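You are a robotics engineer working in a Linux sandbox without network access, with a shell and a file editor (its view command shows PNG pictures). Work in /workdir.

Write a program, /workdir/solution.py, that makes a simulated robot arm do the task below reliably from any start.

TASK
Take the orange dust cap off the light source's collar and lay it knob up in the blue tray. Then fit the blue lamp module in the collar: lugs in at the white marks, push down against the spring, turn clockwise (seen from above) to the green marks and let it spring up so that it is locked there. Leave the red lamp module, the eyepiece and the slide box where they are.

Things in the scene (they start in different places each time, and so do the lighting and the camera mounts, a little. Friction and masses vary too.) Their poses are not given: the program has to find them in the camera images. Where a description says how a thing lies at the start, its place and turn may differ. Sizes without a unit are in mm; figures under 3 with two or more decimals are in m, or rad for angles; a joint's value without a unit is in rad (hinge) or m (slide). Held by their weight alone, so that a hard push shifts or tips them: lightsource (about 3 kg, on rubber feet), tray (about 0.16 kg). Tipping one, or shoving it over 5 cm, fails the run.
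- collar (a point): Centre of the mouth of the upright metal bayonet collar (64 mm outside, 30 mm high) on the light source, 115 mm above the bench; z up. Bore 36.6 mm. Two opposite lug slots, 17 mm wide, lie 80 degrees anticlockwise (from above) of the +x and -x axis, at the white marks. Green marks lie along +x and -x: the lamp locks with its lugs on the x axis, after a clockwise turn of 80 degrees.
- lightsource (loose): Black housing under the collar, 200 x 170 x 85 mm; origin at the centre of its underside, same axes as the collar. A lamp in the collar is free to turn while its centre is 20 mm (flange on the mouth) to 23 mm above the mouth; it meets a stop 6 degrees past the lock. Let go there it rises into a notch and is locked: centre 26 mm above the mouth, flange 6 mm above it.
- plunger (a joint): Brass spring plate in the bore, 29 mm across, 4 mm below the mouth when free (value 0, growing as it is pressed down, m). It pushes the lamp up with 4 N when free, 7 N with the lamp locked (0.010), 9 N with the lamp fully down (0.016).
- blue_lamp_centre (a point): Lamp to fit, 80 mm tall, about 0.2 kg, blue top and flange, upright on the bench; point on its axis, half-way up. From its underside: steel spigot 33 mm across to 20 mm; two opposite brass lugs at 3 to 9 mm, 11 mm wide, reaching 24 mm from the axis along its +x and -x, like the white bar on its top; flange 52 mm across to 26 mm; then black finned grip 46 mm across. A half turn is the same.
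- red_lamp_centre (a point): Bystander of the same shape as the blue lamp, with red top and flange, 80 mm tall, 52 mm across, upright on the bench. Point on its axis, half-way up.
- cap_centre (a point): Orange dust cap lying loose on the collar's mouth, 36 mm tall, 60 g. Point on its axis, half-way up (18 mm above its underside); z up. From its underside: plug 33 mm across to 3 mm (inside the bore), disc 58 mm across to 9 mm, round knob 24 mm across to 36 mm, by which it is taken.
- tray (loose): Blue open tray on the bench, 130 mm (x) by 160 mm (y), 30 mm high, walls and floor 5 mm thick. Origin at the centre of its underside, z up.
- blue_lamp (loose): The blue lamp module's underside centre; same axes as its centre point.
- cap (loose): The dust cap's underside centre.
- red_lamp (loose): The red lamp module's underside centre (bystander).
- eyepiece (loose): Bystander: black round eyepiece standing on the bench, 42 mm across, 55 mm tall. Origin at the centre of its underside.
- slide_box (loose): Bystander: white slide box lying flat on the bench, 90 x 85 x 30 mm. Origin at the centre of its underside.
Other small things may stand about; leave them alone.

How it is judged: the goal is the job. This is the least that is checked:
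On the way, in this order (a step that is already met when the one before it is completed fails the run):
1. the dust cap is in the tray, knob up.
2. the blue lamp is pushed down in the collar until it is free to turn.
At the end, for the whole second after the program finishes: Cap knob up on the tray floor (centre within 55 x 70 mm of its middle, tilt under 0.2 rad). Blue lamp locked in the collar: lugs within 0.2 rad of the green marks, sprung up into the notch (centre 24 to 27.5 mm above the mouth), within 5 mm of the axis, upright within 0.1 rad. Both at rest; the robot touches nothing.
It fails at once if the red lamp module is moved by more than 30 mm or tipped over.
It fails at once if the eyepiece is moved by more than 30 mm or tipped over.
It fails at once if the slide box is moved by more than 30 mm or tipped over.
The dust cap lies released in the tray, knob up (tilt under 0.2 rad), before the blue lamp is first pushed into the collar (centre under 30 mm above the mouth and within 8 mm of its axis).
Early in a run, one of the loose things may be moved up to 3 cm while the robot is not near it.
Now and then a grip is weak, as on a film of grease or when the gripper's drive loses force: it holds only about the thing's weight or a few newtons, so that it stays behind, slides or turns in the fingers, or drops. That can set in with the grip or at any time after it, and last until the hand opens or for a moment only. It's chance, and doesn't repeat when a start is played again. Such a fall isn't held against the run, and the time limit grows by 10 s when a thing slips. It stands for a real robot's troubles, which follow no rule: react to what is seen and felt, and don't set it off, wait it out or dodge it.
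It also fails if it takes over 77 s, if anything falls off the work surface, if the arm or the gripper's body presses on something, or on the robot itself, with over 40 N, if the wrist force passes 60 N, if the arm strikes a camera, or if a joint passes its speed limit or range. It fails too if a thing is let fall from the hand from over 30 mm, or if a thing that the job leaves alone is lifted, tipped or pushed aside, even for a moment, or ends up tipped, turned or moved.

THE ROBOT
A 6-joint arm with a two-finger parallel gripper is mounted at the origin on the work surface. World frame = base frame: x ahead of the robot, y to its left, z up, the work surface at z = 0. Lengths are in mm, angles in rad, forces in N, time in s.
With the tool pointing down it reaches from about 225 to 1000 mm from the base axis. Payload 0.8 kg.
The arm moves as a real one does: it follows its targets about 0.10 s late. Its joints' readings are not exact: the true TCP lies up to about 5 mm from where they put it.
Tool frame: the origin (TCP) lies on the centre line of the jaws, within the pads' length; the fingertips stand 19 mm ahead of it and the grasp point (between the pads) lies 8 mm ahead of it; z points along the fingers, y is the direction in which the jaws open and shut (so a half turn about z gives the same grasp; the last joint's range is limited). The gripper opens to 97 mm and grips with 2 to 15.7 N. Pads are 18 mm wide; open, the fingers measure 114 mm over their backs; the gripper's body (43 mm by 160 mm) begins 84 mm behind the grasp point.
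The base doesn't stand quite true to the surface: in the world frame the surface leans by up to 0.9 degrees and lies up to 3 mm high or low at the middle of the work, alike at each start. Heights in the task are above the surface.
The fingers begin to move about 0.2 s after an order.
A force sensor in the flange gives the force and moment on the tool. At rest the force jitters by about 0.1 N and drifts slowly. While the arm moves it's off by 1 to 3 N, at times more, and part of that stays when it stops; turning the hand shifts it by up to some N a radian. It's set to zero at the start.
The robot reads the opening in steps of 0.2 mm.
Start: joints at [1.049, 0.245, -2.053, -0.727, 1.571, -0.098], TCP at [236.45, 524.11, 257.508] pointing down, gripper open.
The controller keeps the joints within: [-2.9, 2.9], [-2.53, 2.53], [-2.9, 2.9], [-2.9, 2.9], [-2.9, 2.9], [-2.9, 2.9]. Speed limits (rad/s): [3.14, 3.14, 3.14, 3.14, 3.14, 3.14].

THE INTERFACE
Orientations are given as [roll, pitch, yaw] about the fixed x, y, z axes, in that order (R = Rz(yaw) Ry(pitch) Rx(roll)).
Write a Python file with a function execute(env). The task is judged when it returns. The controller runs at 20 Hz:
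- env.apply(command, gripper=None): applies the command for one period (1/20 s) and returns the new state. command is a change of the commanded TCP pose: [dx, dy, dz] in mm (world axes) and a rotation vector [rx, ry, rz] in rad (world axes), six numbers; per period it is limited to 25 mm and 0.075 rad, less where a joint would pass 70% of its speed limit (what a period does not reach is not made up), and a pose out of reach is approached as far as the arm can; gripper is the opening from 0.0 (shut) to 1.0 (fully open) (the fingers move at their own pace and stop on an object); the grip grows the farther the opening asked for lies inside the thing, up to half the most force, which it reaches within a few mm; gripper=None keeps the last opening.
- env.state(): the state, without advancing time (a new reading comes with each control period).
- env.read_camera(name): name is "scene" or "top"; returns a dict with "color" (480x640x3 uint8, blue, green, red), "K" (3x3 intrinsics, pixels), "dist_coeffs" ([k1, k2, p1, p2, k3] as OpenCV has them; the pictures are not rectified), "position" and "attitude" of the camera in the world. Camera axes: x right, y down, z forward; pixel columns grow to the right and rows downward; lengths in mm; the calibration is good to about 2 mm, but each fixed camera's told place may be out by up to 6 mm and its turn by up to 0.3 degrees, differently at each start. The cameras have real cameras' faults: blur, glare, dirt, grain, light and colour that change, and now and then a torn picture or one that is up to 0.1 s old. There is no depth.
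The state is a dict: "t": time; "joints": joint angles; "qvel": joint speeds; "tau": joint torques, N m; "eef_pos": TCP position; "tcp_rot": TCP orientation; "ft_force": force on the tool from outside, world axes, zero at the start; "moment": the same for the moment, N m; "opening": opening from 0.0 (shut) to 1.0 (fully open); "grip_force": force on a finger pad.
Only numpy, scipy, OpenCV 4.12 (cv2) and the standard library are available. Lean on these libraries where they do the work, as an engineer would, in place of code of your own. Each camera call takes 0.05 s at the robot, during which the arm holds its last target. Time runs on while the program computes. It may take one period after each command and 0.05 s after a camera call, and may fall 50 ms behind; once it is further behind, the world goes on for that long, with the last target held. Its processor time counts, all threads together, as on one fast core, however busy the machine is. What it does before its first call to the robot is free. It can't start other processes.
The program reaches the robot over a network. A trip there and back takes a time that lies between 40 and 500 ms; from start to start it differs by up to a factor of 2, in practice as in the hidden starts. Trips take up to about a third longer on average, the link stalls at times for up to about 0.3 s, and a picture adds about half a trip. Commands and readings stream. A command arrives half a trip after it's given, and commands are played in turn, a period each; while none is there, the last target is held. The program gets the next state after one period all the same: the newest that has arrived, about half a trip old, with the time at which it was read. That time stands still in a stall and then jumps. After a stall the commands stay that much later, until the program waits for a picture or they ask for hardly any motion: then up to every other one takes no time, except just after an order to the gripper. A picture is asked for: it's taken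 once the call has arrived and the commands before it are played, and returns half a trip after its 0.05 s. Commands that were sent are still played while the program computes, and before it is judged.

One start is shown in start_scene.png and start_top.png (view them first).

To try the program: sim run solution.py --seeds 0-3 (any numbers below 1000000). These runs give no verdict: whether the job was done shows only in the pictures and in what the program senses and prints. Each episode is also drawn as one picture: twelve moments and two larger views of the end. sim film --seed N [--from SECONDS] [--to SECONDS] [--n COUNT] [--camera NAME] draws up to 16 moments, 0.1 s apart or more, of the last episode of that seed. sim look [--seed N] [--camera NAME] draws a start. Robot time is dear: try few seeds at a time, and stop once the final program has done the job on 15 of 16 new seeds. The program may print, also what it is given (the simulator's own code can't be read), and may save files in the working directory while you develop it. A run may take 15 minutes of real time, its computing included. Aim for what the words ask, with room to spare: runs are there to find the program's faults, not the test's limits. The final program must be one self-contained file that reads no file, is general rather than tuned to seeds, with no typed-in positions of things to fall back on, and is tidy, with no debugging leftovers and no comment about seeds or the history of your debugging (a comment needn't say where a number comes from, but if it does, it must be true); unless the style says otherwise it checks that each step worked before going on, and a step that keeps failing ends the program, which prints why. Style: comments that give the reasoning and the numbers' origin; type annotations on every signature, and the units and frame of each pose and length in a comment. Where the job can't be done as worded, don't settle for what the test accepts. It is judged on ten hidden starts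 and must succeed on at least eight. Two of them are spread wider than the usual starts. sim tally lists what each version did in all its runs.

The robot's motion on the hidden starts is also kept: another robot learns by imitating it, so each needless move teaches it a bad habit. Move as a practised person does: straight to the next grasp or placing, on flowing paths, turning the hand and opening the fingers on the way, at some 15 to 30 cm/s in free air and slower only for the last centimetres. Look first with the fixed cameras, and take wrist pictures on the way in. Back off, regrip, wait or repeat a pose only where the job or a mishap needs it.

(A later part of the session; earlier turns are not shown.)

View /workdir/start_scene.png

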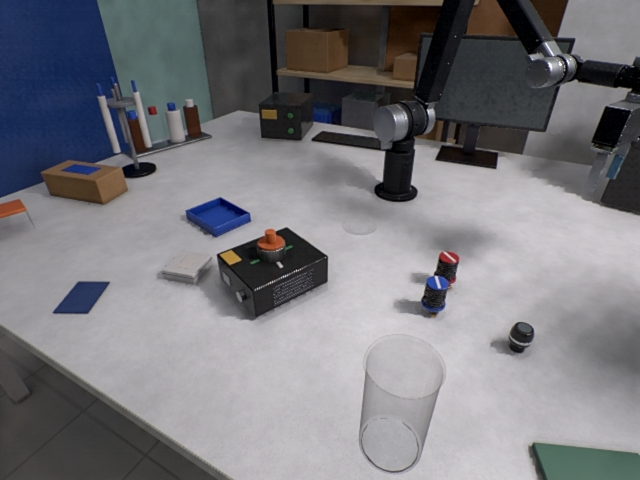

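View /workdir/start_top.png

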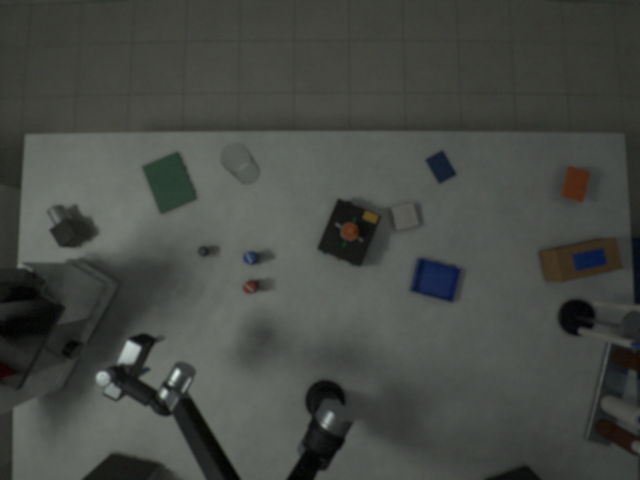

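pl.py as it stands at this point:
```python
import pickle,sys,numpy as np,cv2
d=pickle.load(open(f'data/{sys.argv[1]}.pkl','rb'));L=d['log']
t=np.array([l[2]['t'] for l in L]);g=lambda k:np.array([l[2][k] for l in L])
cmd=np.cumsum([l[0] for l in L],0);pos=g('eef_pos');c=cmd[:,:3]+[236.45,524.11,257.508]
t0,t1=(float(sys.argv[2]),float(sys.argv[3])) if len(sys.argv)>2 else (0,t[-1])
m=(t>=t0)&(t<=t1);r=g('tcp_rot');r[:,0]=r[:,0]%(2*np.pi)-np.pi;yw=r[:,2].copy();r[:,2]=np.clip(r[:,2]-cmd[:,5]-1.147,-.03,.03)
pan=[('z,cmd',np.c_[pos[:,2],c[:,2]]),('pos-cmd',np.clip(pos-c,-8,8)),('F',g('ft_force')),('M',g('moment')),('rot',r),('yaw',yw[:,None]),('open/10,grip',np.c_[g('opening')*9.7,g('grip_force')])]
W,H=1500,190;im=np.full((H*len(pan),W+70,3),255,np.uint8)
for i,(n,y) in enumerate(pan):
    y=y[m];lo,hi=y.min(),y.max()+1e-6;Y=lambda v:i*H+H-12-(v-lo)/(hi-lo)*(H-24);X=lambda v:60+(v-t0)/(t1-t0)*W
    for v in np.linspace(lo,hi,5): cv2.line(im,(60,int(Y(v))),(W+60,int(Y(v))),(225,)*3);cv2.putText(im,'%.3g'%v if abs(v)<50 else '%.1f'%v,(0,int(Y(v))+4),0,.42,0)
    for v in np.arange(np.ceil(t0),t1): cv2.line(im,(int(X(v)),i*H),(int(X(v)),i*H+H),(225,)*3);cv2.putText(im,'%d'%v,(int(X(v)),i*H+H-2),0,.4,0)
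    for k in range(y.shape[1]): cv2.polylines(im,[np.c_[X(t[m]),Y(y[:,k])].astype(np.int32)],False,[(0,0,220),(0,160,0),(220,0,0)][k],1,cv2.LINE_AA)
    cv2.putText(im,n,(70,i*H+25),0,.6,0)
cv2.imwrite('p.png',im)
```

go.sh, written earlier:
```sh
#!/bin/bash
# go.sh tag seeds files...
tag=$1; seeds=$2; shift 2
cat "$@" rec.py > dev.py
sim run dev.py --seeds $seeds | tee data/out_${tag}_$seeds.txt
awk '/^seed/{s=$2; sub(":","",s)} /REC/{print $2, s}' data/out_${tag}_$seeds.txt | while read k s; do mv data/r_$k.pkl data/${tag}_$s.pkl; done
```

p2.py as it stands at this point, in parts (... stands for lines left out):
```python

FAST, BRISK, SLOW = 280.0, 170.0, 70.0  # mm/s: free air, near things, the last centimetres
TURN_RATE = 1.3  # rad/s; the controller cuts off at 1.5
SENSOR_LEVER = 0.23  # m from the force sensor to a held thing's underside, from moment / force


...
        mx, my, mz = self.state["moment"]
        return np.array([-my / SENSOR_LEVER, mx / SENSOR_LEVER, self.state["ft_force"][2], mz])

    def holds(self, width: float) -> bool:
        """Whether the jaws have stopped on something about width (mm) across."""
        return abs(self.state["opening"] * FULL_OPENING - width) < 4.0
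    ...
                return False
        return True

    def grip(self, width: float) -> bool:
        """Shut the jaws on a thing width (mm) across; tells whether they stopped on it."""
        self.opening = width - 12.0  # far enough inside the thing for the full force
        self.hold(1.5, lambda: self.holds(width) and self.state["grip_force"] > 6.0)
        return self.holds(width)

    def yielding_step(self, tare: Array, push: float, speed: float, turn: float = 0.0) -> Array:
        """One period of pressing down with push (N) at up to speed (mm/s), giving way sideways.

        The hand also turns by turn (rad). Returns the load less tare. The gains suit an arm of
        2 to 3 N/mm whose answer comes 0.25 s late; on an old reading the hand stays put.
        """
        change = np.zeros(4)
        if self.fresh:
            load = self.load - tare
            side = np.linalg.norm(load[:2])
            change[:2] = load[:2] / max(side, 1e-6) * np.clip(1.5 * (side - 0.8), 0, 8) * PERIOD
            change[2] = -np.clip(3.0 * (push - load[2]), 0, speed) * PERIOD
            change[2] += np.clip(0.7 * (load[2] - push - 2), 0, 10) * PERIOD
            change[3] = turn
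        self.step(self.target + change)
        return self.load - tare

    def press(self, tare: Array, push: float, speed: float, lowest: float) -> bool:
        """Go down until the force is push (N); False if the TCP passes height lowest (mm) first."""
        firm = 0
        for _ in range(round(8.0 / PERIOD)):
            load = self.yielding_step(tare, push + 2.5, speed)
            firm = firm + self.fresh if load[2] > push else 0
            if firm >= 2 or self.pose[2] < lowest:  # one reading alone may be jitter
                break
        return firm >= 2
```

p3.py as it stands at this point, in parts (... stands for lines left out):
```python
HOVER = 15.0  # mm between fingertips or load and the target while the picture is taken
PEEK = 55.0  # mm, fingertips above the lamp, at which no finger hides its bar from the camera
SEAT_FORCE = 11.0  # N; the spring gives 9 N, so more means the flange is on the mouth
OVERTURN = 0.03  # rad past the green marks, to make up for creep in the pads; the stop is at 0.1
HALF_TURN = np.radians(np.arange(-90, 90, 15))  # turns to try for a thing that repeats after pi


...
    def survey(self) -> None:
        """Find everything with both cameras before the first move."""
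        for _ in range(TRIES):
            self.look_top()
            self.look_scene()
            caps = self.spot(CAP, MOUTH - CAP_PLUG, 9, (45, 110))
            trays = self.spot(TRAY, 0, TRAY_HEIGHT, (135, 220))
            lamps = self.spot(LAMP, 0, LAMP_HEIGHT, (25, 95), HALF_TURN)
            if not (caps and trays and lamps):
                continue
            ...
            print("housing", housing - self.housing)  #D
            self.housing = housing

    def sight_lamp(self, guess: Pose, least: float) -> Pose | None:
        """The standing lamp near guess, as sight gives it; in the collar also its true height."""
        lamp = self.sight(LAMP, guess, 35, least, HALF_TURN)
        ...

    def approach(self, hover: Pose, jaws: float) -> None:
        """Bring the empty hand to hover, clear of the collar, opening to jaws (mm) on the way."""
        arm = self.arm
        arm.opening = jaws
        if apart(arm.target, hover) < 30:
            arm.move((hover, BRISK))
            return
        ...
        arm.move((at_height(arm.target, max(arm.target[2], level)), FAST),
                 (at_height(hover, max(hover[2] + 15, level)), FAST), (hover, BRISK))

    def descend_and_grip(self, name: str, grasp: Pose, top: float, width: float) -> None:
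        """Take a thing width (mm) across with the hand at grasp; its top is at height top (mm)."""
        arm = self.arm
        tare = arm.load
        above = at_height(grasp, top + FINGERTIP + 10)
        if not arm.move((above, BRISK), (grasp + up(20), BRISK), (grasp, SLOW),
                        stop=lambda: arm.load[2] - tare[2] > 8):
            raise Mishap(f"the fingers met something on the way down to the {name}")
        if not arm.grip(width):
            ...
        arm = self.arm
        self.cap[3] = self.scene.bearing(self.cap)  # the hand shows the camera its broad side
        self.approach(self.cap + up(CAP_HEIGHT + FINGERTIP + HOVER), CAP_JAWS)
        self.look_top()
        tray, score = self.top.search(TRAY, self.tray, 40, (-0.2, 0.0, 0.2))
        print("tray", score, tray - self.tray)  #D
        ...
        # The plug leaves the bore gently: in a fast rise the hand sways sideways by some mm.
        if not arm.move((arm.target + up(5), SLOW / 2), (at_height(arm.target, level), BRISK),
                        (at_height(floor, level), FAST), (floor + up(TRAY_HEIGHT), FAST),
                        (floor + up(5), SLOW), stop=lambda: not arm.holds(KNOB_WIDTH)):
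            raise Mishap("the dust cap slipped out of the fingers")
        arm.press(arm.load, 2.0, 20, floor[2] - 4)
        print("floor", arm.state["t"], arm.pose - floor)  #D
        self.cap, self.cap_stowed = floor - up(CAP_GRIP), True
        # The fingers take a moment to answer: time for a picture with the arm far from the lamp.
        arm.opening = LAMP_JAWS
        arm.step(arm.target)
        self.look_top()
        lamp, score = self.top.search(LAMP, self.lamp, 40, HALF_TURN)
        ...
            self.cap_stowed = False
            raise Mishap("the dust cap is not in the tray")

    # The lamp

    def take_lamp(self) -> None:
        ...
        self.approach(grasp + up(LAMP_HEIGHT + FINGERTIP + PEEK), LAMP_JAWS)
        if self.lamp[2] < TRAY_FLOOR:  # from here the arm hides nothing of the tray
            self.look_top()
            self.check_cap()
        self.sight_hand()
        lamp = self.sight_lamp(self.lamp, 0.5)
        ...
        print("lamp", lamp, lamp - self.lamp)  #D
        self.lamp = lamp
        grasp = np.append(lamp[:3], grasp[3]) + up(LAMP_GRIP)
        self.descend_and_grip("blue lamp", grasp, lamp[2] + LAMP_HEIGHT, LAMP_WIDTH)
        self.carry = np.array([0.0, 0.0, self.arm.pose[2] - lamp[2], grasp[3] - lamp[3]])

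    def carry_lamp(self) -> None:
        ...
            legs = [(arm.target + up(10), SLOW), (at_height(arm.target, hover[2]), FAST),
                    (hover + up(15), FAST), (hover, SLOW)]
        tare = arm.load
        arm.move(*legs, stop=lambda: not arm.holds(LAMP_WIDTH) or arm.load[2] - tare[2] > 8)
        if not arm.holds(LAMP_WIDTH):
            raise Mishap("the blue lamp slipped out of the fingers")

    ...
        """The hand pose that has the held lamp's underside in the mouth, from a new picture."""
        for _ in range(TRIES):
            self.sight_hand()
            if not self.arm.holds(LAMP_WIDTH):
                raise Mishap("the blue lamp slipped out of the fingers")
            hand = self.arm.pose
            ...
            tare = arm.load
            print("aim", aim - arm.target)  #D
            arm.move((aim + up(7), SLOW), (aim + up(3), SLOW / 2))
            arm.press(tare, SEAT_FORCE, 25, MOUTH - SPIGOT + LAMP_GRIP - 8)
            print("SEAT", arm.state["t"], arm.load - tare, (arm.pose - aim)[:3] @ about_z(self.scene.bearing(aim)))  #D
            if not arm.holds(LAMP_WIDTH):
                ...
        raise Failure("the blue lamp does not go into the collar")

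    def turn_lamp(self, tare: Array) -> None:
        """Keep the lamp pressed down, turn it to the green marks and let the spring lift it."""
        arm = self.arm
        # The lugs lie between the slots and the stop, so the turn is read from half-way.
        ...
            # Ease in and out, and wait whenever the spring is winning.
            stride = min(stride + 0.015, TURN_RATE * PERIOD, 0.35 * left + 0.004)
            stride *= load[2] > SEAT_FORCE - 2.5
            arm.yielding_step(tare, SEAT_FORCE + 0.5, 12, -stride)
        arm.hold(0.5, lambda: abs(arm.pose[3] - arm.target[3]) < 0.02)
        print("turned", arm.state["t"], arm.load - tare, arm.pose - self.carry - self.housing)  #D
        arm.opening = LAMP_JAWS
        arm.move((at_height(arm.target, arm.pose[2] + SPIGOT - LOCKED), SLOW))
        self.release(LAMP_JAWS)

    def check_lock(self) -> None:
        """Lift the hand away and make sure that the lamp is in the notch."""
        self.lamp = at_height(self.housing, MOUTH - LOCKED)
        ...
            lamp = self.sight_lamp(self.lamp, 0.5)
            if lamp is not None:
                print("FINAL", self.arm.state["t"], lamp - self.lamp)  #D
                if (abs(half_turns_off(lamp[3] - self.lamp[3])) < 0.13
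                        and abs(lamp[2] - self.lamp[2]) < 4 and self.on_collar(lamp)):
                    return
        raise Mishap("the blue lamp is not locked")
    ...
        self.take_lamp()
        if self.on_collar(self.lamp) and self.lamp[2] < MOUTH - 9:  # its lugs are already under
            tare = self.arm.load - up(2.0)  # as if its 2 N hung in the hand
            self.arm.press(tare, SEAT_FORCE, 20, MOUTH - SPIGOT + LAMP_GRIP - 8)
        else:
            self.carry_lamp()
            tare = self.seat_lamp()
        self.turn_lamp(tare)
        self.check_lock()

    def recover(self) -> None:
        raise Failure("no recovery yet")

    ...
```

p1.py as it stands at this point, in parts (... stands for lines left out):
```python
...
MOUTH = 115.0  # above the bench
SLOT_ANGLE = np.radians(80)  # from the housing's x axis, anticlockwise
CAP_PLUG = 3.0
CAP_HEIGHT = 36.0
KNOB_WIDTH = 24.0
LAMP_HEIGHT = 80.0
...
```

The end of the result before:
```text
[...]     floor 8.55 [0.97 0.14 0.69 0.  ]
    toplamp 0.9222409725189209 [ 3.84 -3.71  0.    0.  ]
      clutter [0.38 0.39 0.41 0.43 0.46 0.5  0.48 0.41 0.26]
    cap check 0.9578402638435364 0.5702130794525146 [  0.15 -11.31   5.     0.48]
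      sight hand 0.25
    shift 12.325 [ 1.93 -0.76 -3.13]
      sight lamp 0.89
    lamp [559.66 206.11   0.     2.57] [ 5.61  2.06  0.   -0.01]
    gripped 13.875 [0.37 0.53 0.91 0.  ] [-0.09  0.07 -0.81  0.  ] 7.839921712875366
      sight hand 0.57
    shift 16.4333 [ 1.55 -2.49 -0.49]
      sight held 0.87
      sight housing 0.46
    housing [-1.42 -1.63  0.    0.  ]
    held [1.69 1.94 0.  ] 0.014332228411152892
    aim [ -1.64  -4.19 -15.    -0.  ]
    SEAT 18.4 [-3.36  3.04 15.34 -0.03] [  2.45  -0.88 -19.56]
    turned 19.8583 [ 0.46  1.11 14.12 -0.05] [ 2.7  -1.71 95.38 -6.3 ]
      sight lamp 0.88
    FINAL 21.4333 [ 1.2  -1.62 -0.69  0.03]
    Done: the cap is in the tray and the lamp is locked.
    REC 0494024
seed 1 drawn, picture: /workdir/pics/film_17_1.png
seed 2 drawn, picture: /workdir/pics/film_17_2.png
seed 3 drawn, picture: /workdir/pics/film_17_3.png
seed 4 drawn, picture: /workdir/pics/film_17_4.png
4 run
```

```bash
cd /workdir; python3 pl.py b_2 14 21.2
cat > full.py <<'E'
import pickle,sys,cv2,numpy as np
R=[]
for f in sys.argv[2:]:
    I=[i[1]['color'][130:360,140:520] for i in pickle.load(open(f'data/{f}.pkl','rb'))['im'] if i[0]==sys.argv[1]]
    while len(I)%5: I.append(I[0]*0)
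    R+=[np.hstack(I[i:i+5]) for i in range(0,len(I),5)]
cv2.imwrite('b.png',np.vstack(R))
E
python3 full.py top b_1 b_2 b_3 b_4
```

View /workdir/p.png

View /workdir/b.png

View /workdir/pics/film_17_2.png

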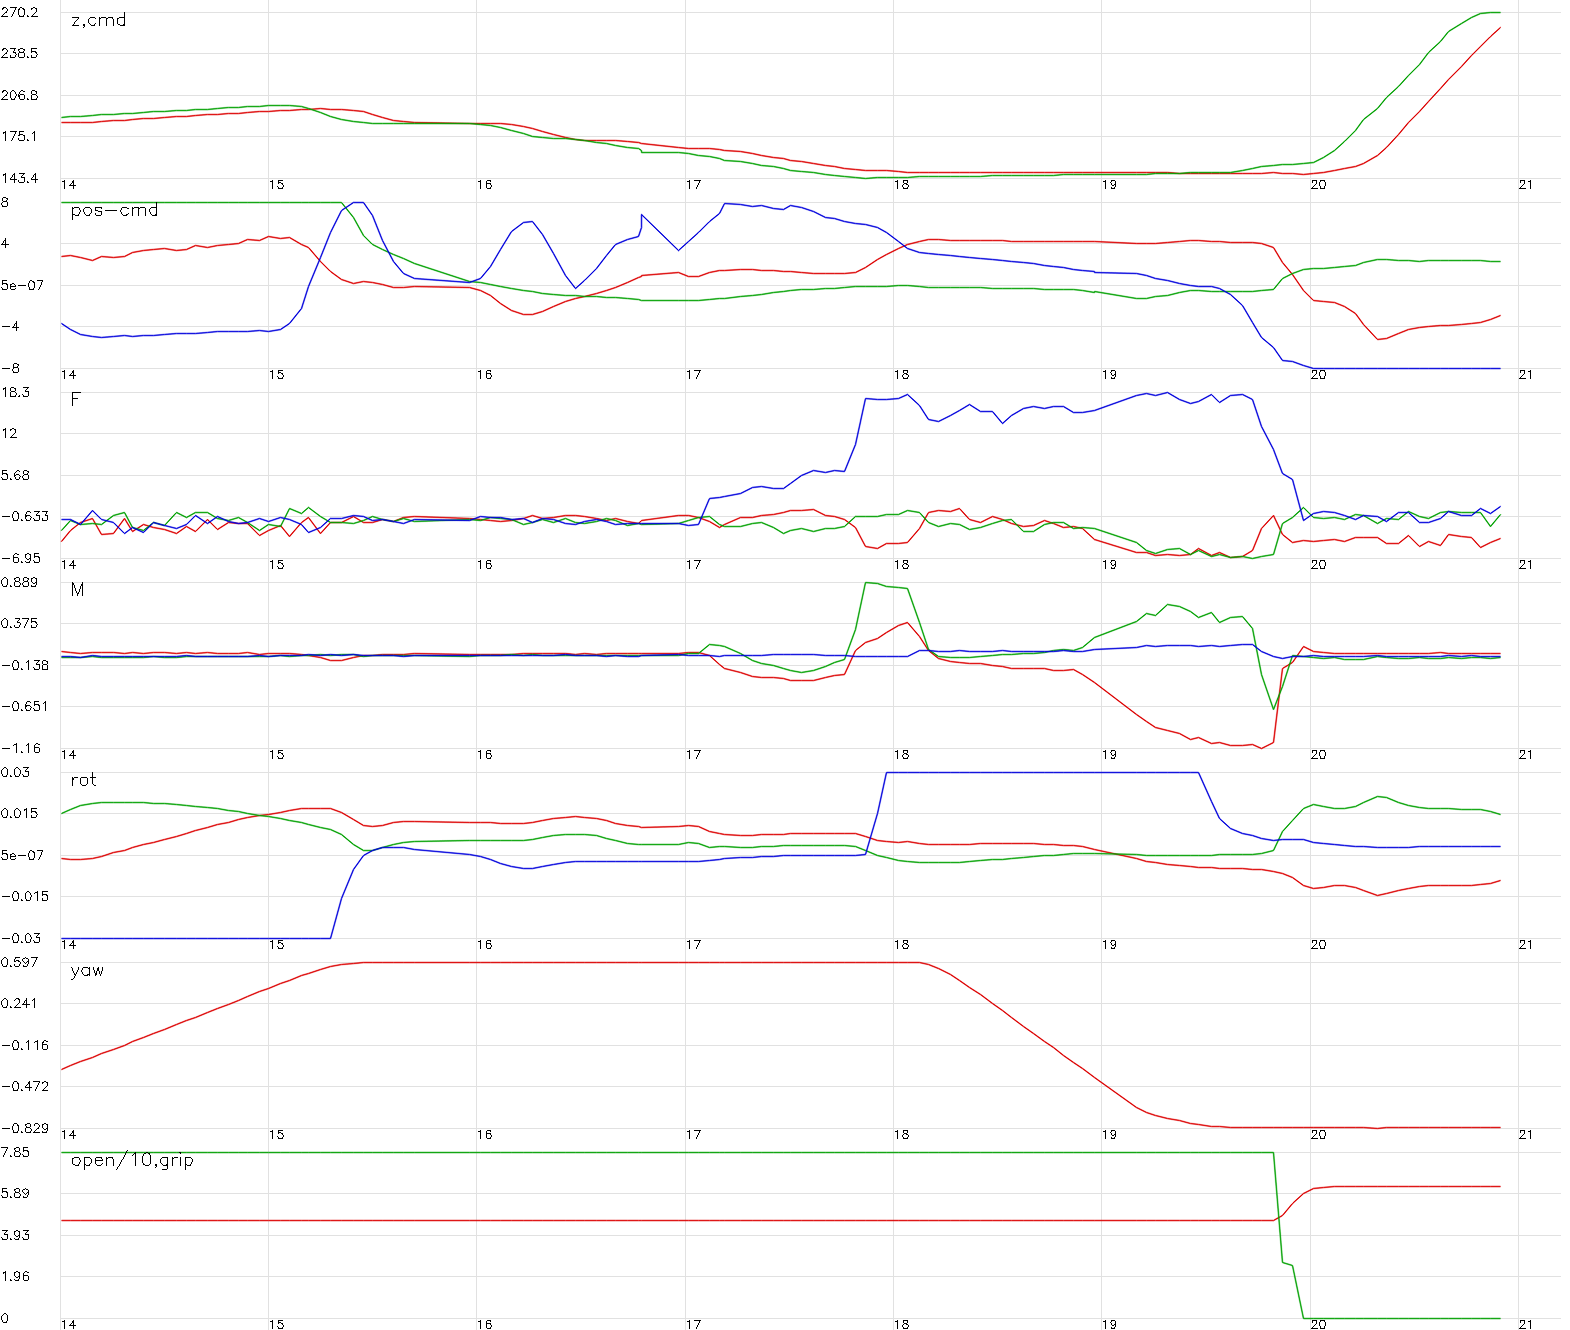

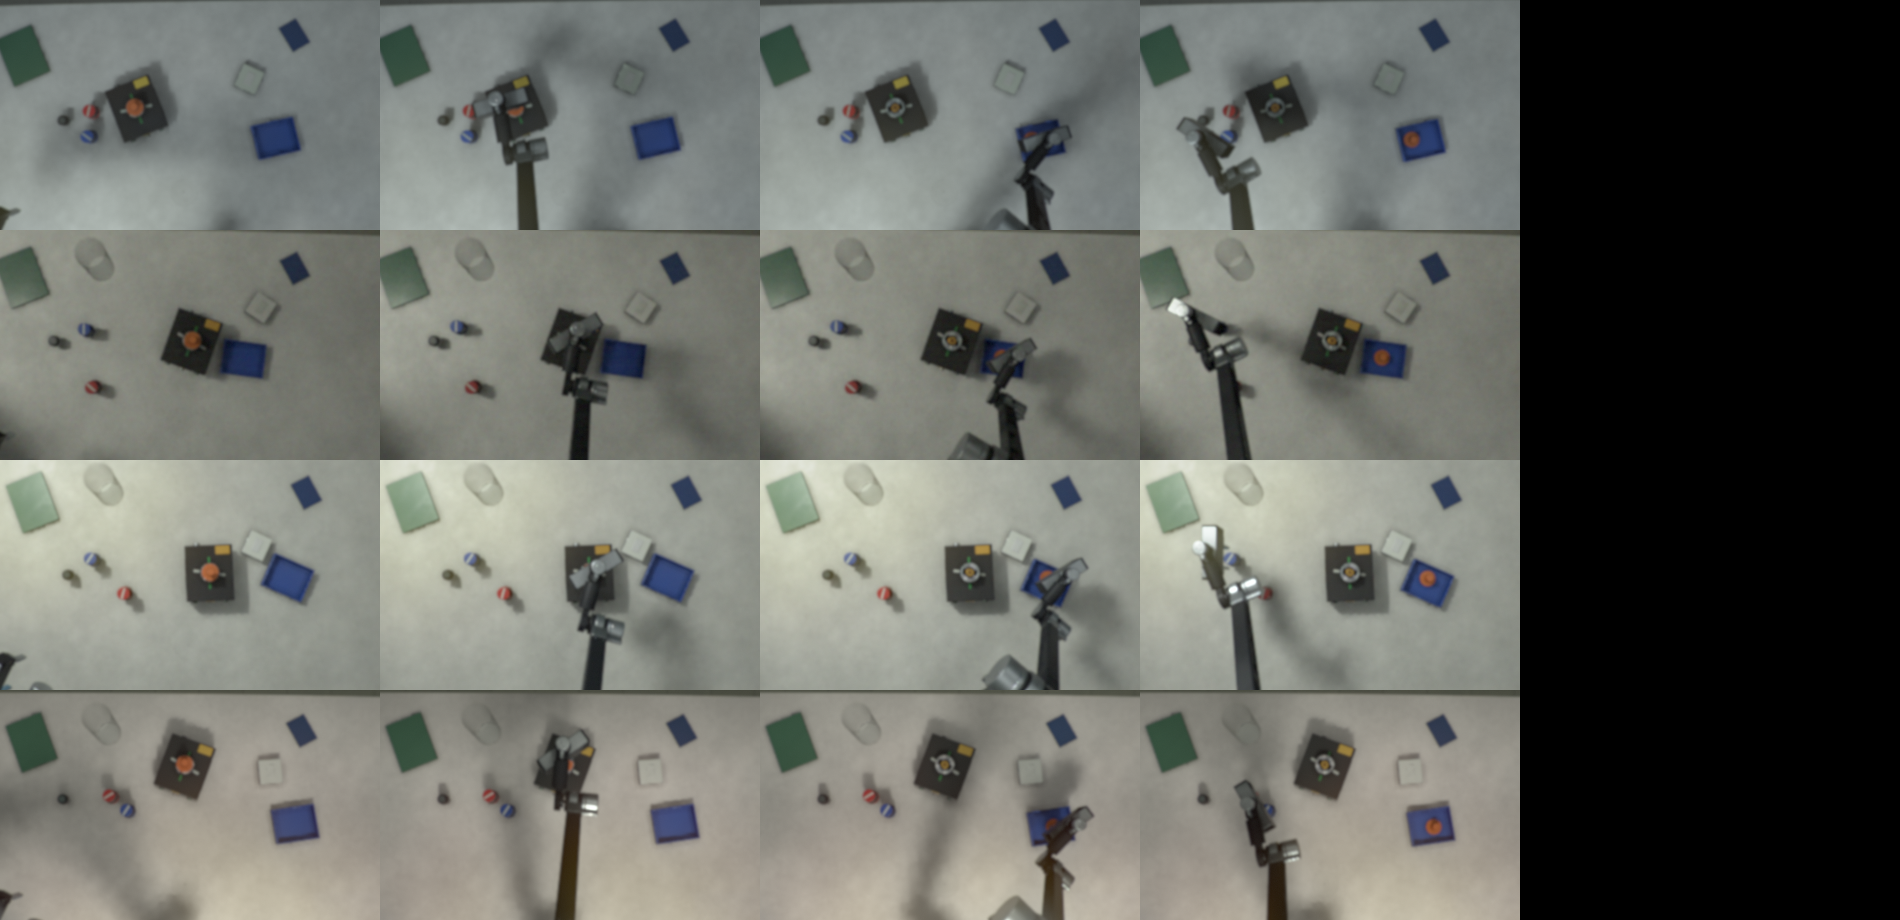

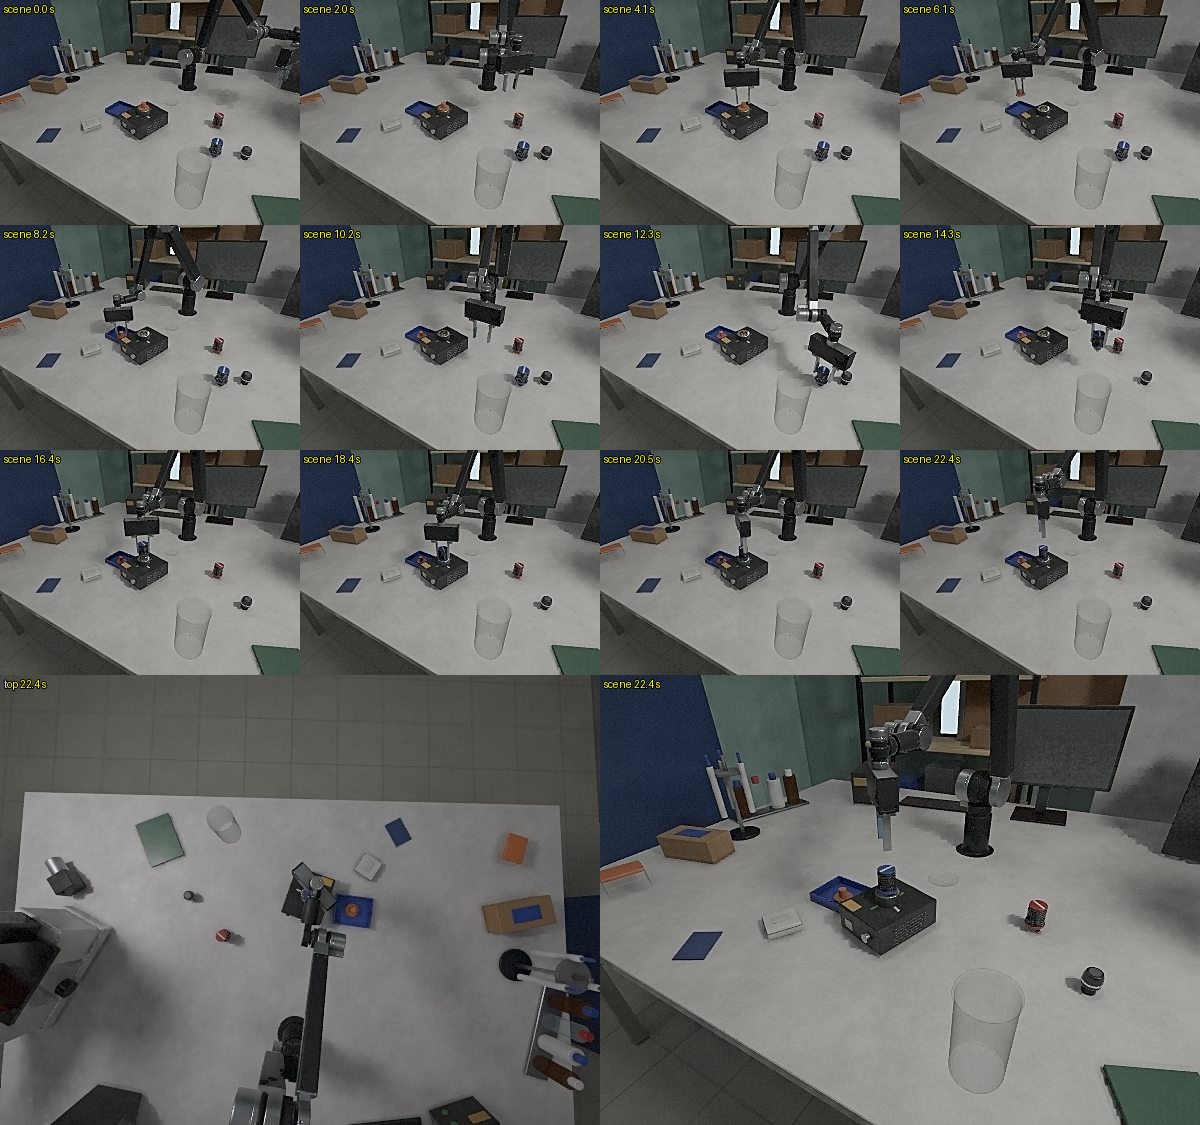

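```bash
cd /workdir; cat > ed.py <<'E'
class F:
    def __init__(s,f): s.f=f; s.s=open(f).read()
    def r(s,a,b):
        assert a in s.s,a
        s.s=s.s.replace(a,b); return s
    def between(s,a,b,new):
        i=s.s.index(a); j=s.s.index(b,i) if b else len(s.s); s.s=s.s[:i]+new+s.s[j:]; return s
    def w(s): open(s.f,'w').write(s.s)
E
python3 - <<'E'
from ed import F
f=F('p2.py')
f.between("    def holds(","    def step(",'''    @property
    def gap(self) -> float:
        """The jaws' opening (mm) as read."""
        return self.state["opening"] * FULL_OPENING

    def empty(self) -> bool:
        """Whether the gripping jaws have run on to where they were sent: the thing is gone."""
        return self.gap < self.opening + 5.0

''')
f.between("    def grip(",None,'''    def grip(self, width: float) -> bool:
        """Shut the jaws on a thing width (mm) across; tells whether they have it firmly."""
        self.opening = width - SQUEEZE
        self.hold(1.2, lambda: self.gap < width + 2)
        firm = self.hold(0.5, lambda: self.state["grip_force"] > 6.0)  # a sound grip reads 7.8 N
        return firm and abs(self.gap - width) < 3

    def release(self, jaws: float) -> None:
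        """Open the hand to jaws (mm) and wait until the fingers have let go."""
        self.opening = jaws
        self.hold(1.5, lambda: self.gap > jaws - 12)

    def yielding_step(self, tare: Array, rise: float, turn: float = 0.0) -> None:
        """One period of moving by rise (mm) and turn (rad), giving way to side loads beyond tare.

        The gain suits an arm of 2 to 3 N/mm whose answer comes 0.25 s late. On an old reading
        the hand stays put.
        """
        side = (self.load - tare)[:2]
        size = max(np.linalg.norm(side), 1e-6)
        give = side / size * np.clip(1.5 * (size - 0.8), 0, 8) * PERIOD
        self.step(self.target + self.fresh * np.array([*give, rise, turn]))

    def press(self, tare: Array, push: float, stop_z: float) -> None:
        """Go down until the force is push (N) beyond tare, which is due at TCP height stop_z (mm).

        The hand slows near that height and near that force, and gives up 8 mm lower.
        """
        firm = 0
        for _ in range(round(6.0 / PERIOD)):
            left, spare = self.target[2] - stop_z, push - (self.load - tare)[2]
            firm = firm + self.fresh if spare < 0 else 0
            if firm >= 2 or self.pose[2] < stop_z - 8:  # one reading alone may be jitter
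                break
            speed = min(14 + 3 * max(left, 0), 8 + 3 * max(spare, -2), 28)  # mm/s
            self.yielding_step(tare, -speed * PERIOD)
        # The servos would go on building up force against a target that lies deeper.
        self.step(at_height(self.target, max(self.target[2], self.pose[2] - 1.5)))
''')
f.r("SENSOR_LEVER = ","SQUEEZE = 12.0  # mm by which the jaws are sent inside a thing: ample for the full force\nSENSOR_LEVER = ").w()
f=F('p3.py')
f.r("not arm.holds(KNOB_WIDTH)","arm.empty()").r("not arm.holds(LAMP_WIDTH)","arm.empty()").r("not self.arm.holds(LAMP_WIDTH)","self.arm.empty()")
f.r("    def sight_lamp(",'''    def sight_tray(self) -> None:
        """Update the tray's pose from the top picture, unless the arm hides it."""
        tray, score = self.top.search(TRAY, self.tray, 40, (-0.2, 0.0, 0.2))
        print("tray", round(score, 2), tray - self.tray)  #D
        if score > 0.45:
            self.tray = tray

    def sight_lamp(''')
f.between("    def descend_and_grip(","    # The lamp",'''    def descend(self, name: str, grasp: Pose, top: float) -> None:
        """Bring the hand down to grasp, centred before it passes the thing's top height (mm)."""
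        arm = self.arm
        tare = arm.load
        above = at_height(grasp, top + FINGERTIP + 10)
        if not arm.move((above, BRISK), (grasp + up(20), BRISK), (grasp, SLOW),
                        stop=lambda: (arm.load - tare)[2] > BUMP):
            raise Mishap(f"the fingers met something on the way down to the {name}")

    def grip(self, name: str, width: float, jaws: float) -> None:
        """Grip a thing width (mm) across; if the grip feels weak, open to jaws (mm) and regrip."""
        if not self.arm.grip(width):
            print("REGRIP", self.arm.gap, self.arm.state["grip_force"])  #D
            self.arm.release(jaws)
            if not self.arm.grip(width):
                raise Mishap(f"the jaws got no firm hold of the {name}")

    # The cap

    def take_cap(self) -> None:
        """Grip the cap by its knob."""
        arm = self.arm
        self.cap[3] = self.scene.bearing(self.cap)  # the hand shows the camera its broad side
        if 40 < apart(self.cap, self.housing) < 180:  # fallen beside collar or housing: jaws along
            x, y = (self.cap - self.housing)[:2]
            self.cap[3] = half_turns_off(np.arctan2(y, x))
        self.approach(self.cap + up(CAP_HEIGHT + FINGERTIP + HOVER), CAP_JAWS)
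        pixel = self.scene.project(self.housing[:3])
        self.sight_hand()
        # The cameras agreed at the housing, so the top camera takes the same correction there.
        self.top_shift += self.scene.on_level(pixel, 0)[0] - self.housing[:3]
        self.sight_housing()
        cap = self.sight(CAP, self.cap, 40, 0.5)
        if cap is None:
            raise Mishap("the dust cap is not where it was")
        self.cap = cap
        self.descend("dust cap", cap + up(CAP_GRIP), cap[2] + CAP_HEIGHT)
        # The fingers take a moment to answer, which is time for a last look at the tray.
        arm.opening = KNOB_WIDTH - SQUEEZE
        arm.step(arm.target)
        self.look_top()
        self.sight_tray()
        self.grip("dust cap", KNOB_WIDTH, CAP_JAWS)

    def stow_cap(self) -> None:
        """Take the cap and set it down in the middle of the tray."""
        arm = self.arm
        self.take_cap()
        tare = arm.load
        level = MOUTH + HOVER + CAP_GRIP
        floor = np.append(self.tray[:3], arm.target[3]) + up(TRAY_FLOOR + CAP_GRIP)
        # The plug leaves the bore gently: in a fast rise the hand sways sideways by some mm.
        arm.move((arm.target + up(5), SLOW / 2), (at_height(arm.target, level), BRISK),
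                 (at_height(floor, level), FAST), (floor + up(TRAY_HEIGHT), FAST),
                 (floor + up(3), SLOW),
                 stop=lambda: arm.empty() or (arm.load - tare)[2] > BUMP)
        if arm.empty():
            raise Mishap("the dust cap slipped out of the fingers")
        arm.press(tare, 1.5, floor[2])
        print("floor", arm.state["t"], arm.pose - floor, arm.load - tare)  #D
        self.cap, self.cap_stowed = floor - up(CAP_GRIP), True
        # While the fingers answer, the arm is far from the lamp and hides nothing around it.
        arm.opening = LAMP_JAWS
        arm.step(arm.target)
        self.look_top()
        lamp, score = self.top.search(LAMP, self.lamp, 45, HALF_TURN)
        print("toplamp", round(score, 2), lamp - self.lamp)  #D
        if score > 0.6:
            self.lamp = self.top.refine(LAMP, lamp)
        arm.release(LAMP_JAWS)

    def check_cap(self) -> None:
        """Make sure from a new top picture that the cap lies flat in the tray."""
        for _ in range(2):
            self.look_top()
            self.sight_tray()
            cap, score = self.top.search(CAP, self.cap, 40)
            print("cap check", round(score, 2), cap - self.tray)  #D
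            if score > 0.6 and self.in_tray(cap):
                return
        self.cap_stowed = False
        raise Mishap("the dust cap is not in the tray")

''')
f.r("""            self.look_top()
            self.check_cap()""","            self.check_cap()")
f.r("""        self.descend_and_grip("blue lamp", grasp, lamp[2] + LAMP_HEIGHT, LAMP_WIDTH)
""","""        self.descend("blue lamp", grasp, lamp[2] + LAMP_HEIGHT)
        self.grip("blue lamp", LAMP_WIDTH, LAMP_JAWS)
""").r("arm.load[2] - tare[2] > 8","(arm.load - tare)[2] > BUMP")
f.r("arm.press(tare, SEAT_FORCE, 25, MOUTH - SPIGOT + LAMP_GRIP - 8)","arm.press(tare, SEAT_FORCE, MOUTH - SPIGOT + LAMP_GRIP)").r("SEAT_FORCE, 20, MOUTH - SPIGOT + LAMP_GRIP - 8)","SEAT_FORCE, MOUTH - SPIGOT + LAMP_GRIP)")
f.r("OVERTURN = 0.03","BUMP = 8.0  # N; well above what the force sensor is out by while the arm moves\nOVERTURN = 0.05")
f.r('Keep the lamp pressed down, turn it to the green marks and let the spring lift it.','Keep the lamp pressed down and turn it to the green marks; tare is the free-air load.')
f.r("arm.yielding_step(tare, SEAT_FORCE + 0.5, 12, -stride)","""depth = 0.3 * (SEAT_FORCE + 2 - load[2])  # mm; the servos integrate it into force
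            arm.yielding_step(tare, 0.5 * (arm.pose[2] - depth - arm.target[2]), -stride)""")
f.between("""        arm.opening = LAMP_JAWS
        arm.move((at_height(arm.target, arm.pose[2] + SPIGOT""","    def check_lock",'''
    def ease_off(self, tare: Array) -> None:
        """Rise with the lamp until the spring stops pushing the hand, then let go.

        Let go under load, a lamp that had slipped and not turned would be shot out of the slots.
        """
        arm = self.arm
        z0 = arm.pose[2]  #D
        ceiling = arm.pose[2] + SPIGOT + 4
        while (arm.load - tare)[2] > 3.5 and arm.target[2] < ceiling:  # the spring gives 4 N or more
            arm.yielding_step(tare, 22 * PERIOD)
        arm.opening = LAMP_JAWS
        arm.step(at_height(arm.target, min(arm.target[2], arm.pose[2] + 3)))
        print("ROSE", arm.pose[2] - z0)  #D
        arm.release(LAMP_JAWS)

''')
f.r("""                if (abs(half_turns_off(lamp[3] - self.lamp[3])) < 0.13
                        and abs(lamp[2] - self.lamp[2]) < 4 and""","""                # Short of the notch it would stand 3 mm lower; past it there is only the stop.
                if (-0.17 < half_turns_off(lamp[3] - self.lamp[3]) < 0.1
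                        and -3 < lamp[2] - self.lamp[2] < 4 and""")
f.r("        self.check_lock()\n","        self.ease_off(tare)\n        self.check_lock()\n")
f.between("    def recover(","    def run(",'''    # Mishaps

    def find_fallen(self, model: Model, height: float, widths: tuple[float, float],
                    turns: Sequence[float] = (0.0,)) -> Pose | None:
        """A thing standing upright anywhere, at the height on which both cameras agree.

        The arguments are those of spot.
        """
        found = [self.scene.search(model, pose, 6, turns) for z in (0.0, HOUSING_TOP, MOUTH)
                 for pose in self.spot(model, z, height, widths, turns)[:1]]
        print("fallen", found)  #D
        pose, score = max(found, key=lambda match: match[1], default=(None, 0.0))
        return pose if score > UPRIGHT else None

    def recover(self) -> None:
        """Lift the empty hand and find the thing that it was dealing with."""
        arm = self.arm
        arm.release(LAMP_JAWS)
        top = self.lamp[2] + LAMP_HEIGHT + PEEK if self.cap_stowed else MOUTH + CAP_HEIGHT + HOVER
        arm.move((at_height(arm.target, max(arm.target[2], top + FINGERTIP)), BRISK))
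        arm.settle()
        self.look_scene()
        self.sight_housing()
        if self.cap_stowed:
            found = self.sight_lamp(self.lamp, UPRIGHT)
        else:
            found = self.sight(CAP, self.cap, 8, UPRIGHT)
        if found is None:  # it has fallen elsewhere: draw back out of the top camera's way
            aside = at_height(arm.target, MOUTH + LAMP_HEIGHT + FINGERTIP + CLEAR)
            share = 300 / np.hypot(*aside[:2])
            arm.move((aside, FAST), (aside * [share, share, 1, 1], FAST))
            self.look_scene()
            self.look_top()
            found = (self.find_fallen(LAMP, LAMP_HEIGHT, LAMP_BLOB, HALF_TURN) if self.cap_stowed
                     else self.find_fallen(CAP, CAP_DISC, CAP_BLOB))
        if found is None:
            name = "blue lamp" if self.cap_stowed else "dust cap"
            raise Mishap(f"the {name} is not seen standing upright anywhere")
        if self.cap_stowed:
            self.lamp = found
        else:
            self.cap, self.cap_stowed = found, self.in_tray(found)

''')
f.r("9, (45, 110))","CAP_DISC, CAP_BLOB)").r("(135, 220))","TRAY_BLOB)").r("(25, 95), HALF","LAMP_BLOB, HALF")
f.r("HALF_TURN = ","UPRIGHT = 0.68  # least score of a thing that stands; upright ones scored 0.75 or more in trials\nCAP_BLOB, LAMP_BLOB, TRAY_BLOB = (45, 110), (25, 95), (135, 220)  # mm, length of a colour patch\nHALF_TURN = ")
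f.r('''        arm = self.arm
        # Should the lugs''','''        arm = self.arm
        self.lamp = at_height(self.housing, MOUTH)  # where it lands if it slips from here on
        # Should the lugs''')
f.w()
F('p1.py').r("CAP_HEIGHT =","CAP_DISC = 9.0  # top of its disc\nCAP_HEIGHT =").w()
E
cat > brief.sh <<'E'
grep -vE 'spot|sight |clutter|REC|printed|^    shift|survey' | cut -c1-220
E
./go.sh c 1,11,24,28,30,35 p1.py p2.py p3.py | bash brief.sh; python3 pl.py c_1
```

View /workdir/p.png

```text
seed 1: ran (22.63 s, 0.28 s of it while the program computed)
  peaks (forces smoothed over 0.04 s; joint_speed as a share of its limit): {'wrist_N': 15.11, 'joint_speed': 0.52}
    housing [ 7.1  -9.26  0.    0.  ]
    tray 0.88 [ -0.56 -26.41   0.     0.  ]
    floor 7.8167 [ 0.75 -0.7   0.82 -0.  ] [-1.52  1.91 11.69 -0.01]
    toplamp 0.92 [ 7.36 -7.57  0.    0.  ]
    tray 0.67 [0. 0. 0. 0.]
    cap check 0.94 [3.89 7.37 5.   0.08]
    lamp [505.14 331.41   0.     4.06] [-1.01  1.8   0.    0.03]
    housing [-1.63 -0.8   0.    0.  ]
    held [-0.95  0.39  0.  ] 0.015688488941072443
    aim [ -0.61  -0.91 -15.    -0.  ]
    SEAT 17.5167 [-2.04 -0.29 15.95 -0.01] [  2.14  -0.21 -19.9 ]
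    turned 19.05 [ 0.88  0.74 15.3  -0.12] [ 2.34  0.02 94.57 -3.17]
    ROSE 6.606595148348305
    FINAL 21.25 [ 0.2  -0.66  0.3  -0.05]
    Done: the cap is in the tray and the lamp is locked.
seed 11: ran (23.86 s, 0.22 s of it while the program computed)
  peaks (forces smoothed over 0.04 s; joint_speed as a share of its limit): {'wrist_N': 15.27, 'joint_speed': 0.42}
    housing [ 4.23 -1.84  0.    0.03]
    tray 0.75 [ 11.02 -22.86   0.     0.  ]
    floor 7.7417 [ 1.03 -0.33  1.07 -0.  ] [ 0.91  1.21  7.54 -0.01]
    toplamp 0.92 [7.59 0.09 0.   0.  ]
    tray 0.57 [0.03 3.77 0.   0.  ]
    cap check 0.89 [-0.03 -3.77  5.    0.2 ]
    lamp [494.84 382.52   0.     1.46] [7.54 4.48 0.   0.02]
    housing [ 0.39 -0.21  0.   -0.  ]
    held [-3.25  1.02 -0.  ] 0.030494826916022122
    aim [  3.67   0.75 -15.    -0.01]
    SEAT 18.8583 [-2.12  1.42 14.97 -0.01] [  1.78  -0.98 -19.75]
    turned 20.4083 [-0.03  0.47 13.42  0.04] [ 4.67  1.47 94.96 -6.32]
    ROSE 5.698625835800897
    FINAL 22.5333 [-1.08  1.61  0.47 -0.05]
    Done: the cap is in the tray and the lamp is locked.
seed 24: ran (23.61 s, 0.32 s of it while the program computed)
  peaks (forces smoothed over 0.04 s; joint_speed as a share of its limit): {'wrist_N': 17.4, 'joint_speed': 0.42}
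    housing [  5.72 -10.06   0.     0.  ]
    tray 0.84 [ 29.98 -10.96   0.     0.  ]
    floor 7.7917 [ 0.59 -0.84  1.53 -0.  ] [ 0.26  1.8   7.85 -0.04]
    toplamp 0.93 [ 7.7  -7.22  0.    0.  ]
    tray 0.65 [0. 0. 0. 0.]
    cap check 0.96 [0.  0.  5.  0.5]
    lamp [563.92 327.13   0.     0.8 ] [ 2.25  2.59  0.   -0.01]
    housing [ 0.53 -0.22  0.    0.  ]
    held [2.28 1.23 0.  ] 0.025419488244694977
    aim [ -0.62  -2.54 -15.    -0.01]
    SEAT 18.4083 [-4.05  5.43 17.13 -0.03] [  1.9   -0.8  -19.94]
    turned 19.8583 [ 0.59  1.46 13.58 -0.04] [ 0.52 -0.64 94.93 -6.32]
    ROSE 6.455795402508016
    FINAL 22.2417 [-0.43  0.6   0.63 -0.02]
    Done: the cap is in the tray and the lamp is locked.
seed 28: ran (22.34 s, 0.26 s of it while the program computed)
  peaks (forces smoothed over 0.04 s; joint_speed as a share of its limit): {'wrist_N': 15.9, 'joint_speed': 0.5}
    housing [ 2.89 -6.28  0.    0.02]
    tray 0.84 [-15.   -11.37   0.     0.  ]
    floor 7.4833 [ 0.93 -1.09  0.77 -0.  ] [-3.05  2.92 11.27 -0.03]
    toplamp 0.94 [ 3.92 -7.57  0.    0.  ]
    tray 0.64 [0. 0. 0. 0.]
    cap check 0.94 [ 0.   -0.    5.   -2.51]
    lamp [577.97 335.92   0.    -0.38] [ 7.07 -0.1   0.    0.03]
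    housing [ 0.09  0.22  0.   -0.  ]
    held [-1.28  0.5   0.  ] 0.03523783596261976
    aim [  1.47   0.19 -15.    -0.01]
    SEAT 17.325 [-3.13 -0.17 15.52 -0.  ] [  2.36  -0.63 -20.02]
    turned 18.825 [ 0.19  0.7  16.04  0.01] [ 2.75 -0.35 94.89 -6.33]
    ROSE 6.8705240391186635
    FINAL 20.95 [-0.2   0.54  0.95 -0.06]
    Done: the cap is in the tray and the lamp is locked.
seed 30: ran (35.88 s, 0.3 s of it while the program computed)
  peaks (forces smoothed over 0.04 s; joint_speed as a share of its limit): {'wrist_N': 25.87, 'joint_speed': 0.41}
    housing [5.63 0.97 0.   0.01]
    tray 0.83 [ 7.34 -0.34  0.    0.  ]
    floor 7.6583 [ 1.2  -0.38  0.95 -0.  ] [ 0.19  1.31  7.26 -0.02]
    toplamp 0.92 [-14.33  22.58   0.     0.  ]
    tray 0.64 [0. 0. 0. 0.]
    cap check 0.93 [ 0.1   3.68  5.   -2.32]
    lamp [572.46 398.33   0.     2.95] [6.44 2.61 0.   0.01]
    housing [-0.29 -0.06  0.    0.  ]
    held [3.32 1.01 0.  ] -0.021007420950845512
    aim [ -2.59  -2.67 -15.     0.01]
    SEAT 19.4333 [-4.2   4.04 22.36  0.02] [  1.58  -0.91 -25.75]
    turned 25.4333 [ 0.3   0.34  7.63 -0.05] [-2.45 -1.74 90.   -5.84]
    ROSE 3.5091200458889773
    FINAL 27.7167 [ 0.5  -0.81 -4.68  0.54]
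    FINAL 27.85 [ 0.54 -0.86 -4.43  0.53]
    At 27.9 s: the blue lamp is not locked.
    housing [-0.02 -0.04  0.    0.  ]
    lamp [ 490.03 -104.18   95.35    6.89] [ 0.25 -0.4  -1.2  -0.  ]
    turned 32.35 [ 0.52  1.28 10.8   0.  ] [ 0.7  -0.86 91.83 -0.04]
    ROSE 6.373970140298184
    FINAL 34.5 [-1.61  2.62 -0.88 -0.04]
    Done: the cap is in the tray and the lamp is locked.
seed 35: ran (22.78 s, 0.37 s of it while the program computed)
  peaks (forces smoothed over 0.04 s; joint_speed as a share of its limit): {'wrist_N': 19.85, 'joint_speed': 0.28}
    housing [-8.15 -1.97  0.    0.01]
    tray 0.83 [-3.67  0.09  0.    0.  ]
    floor 6.9833 [ 0.76 -0.01  0.91 -0.  ] [-1.73  4.94  6.51  0.02]
    toplamp 0.97 [-25.84  22.57   0.     0.  ]
    tray 0.63 [0. 0. 0. 0.]
    cap check 0.94 [3.77 7.26 5.   0.27]
    lamp [629.73 198.22   0.     1.32] [11.82  0.53  0.   -0.  ]
    housing [ 0.53 -0.51  0.    0.  ]
    held [-13.51   4.44   0.  ] -0.04599940358304577
    aim [  2.24  -4.6  -22.18   0.02]
    SEAT 15.225 [-0.74  1.28 12.06 -0.03] [ 2.58 -0.59  6.05]
    housing [-1.76  0.88  0.   -0.  ]
    held [-0.83  5.51  0.  ] 0.05466123544350654
    aim [-0.47  0.13 -7.5  -0.02]
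    SEAT 17.15 [ 0.86  1.67 14.77 -0.01] [ 4.94 -1.86  2.1 ]
    housing [ 1.06  0.09  0.   -0.  ]
    held [-3.05  5.11  0.  ] -0.07576315187568872
    aim [ 2.93  1.25 -7.5   0.12]
    SEAT 19.05 [-0.41  0.44 18.64 -0.02] [ 6.26 -2.99 -0.16]
    housing [ 2.85 -0.19  0.   -0.  ]
    held [1.96 2.06 0.  ] -0.04243401473257058
    aim [-2.95  0.66 -7.5  -0.19]
    SEAT 20.975 [-0.78  1.12 22.44 -0.03] [ 5.07 -1.7   0.61]
    Stopped: the blue lamp does not go into the collar.
seed 1 drawn, picture: /workdir/pics/film_23_1.png
seed 11 drawn, picture: /workdir/pics/film_23_11.png
seed 24 drawn, picture: /workdir/pics/film_23_24.png
seed 28 drawn, picture: /workdir/pics/film_23_28.png
seed 30 drawn, picture: /workdir/pics/film_23_30.png
seed 35 drawn, picture: /workdir/pics/film_23_35.png
6 run
```

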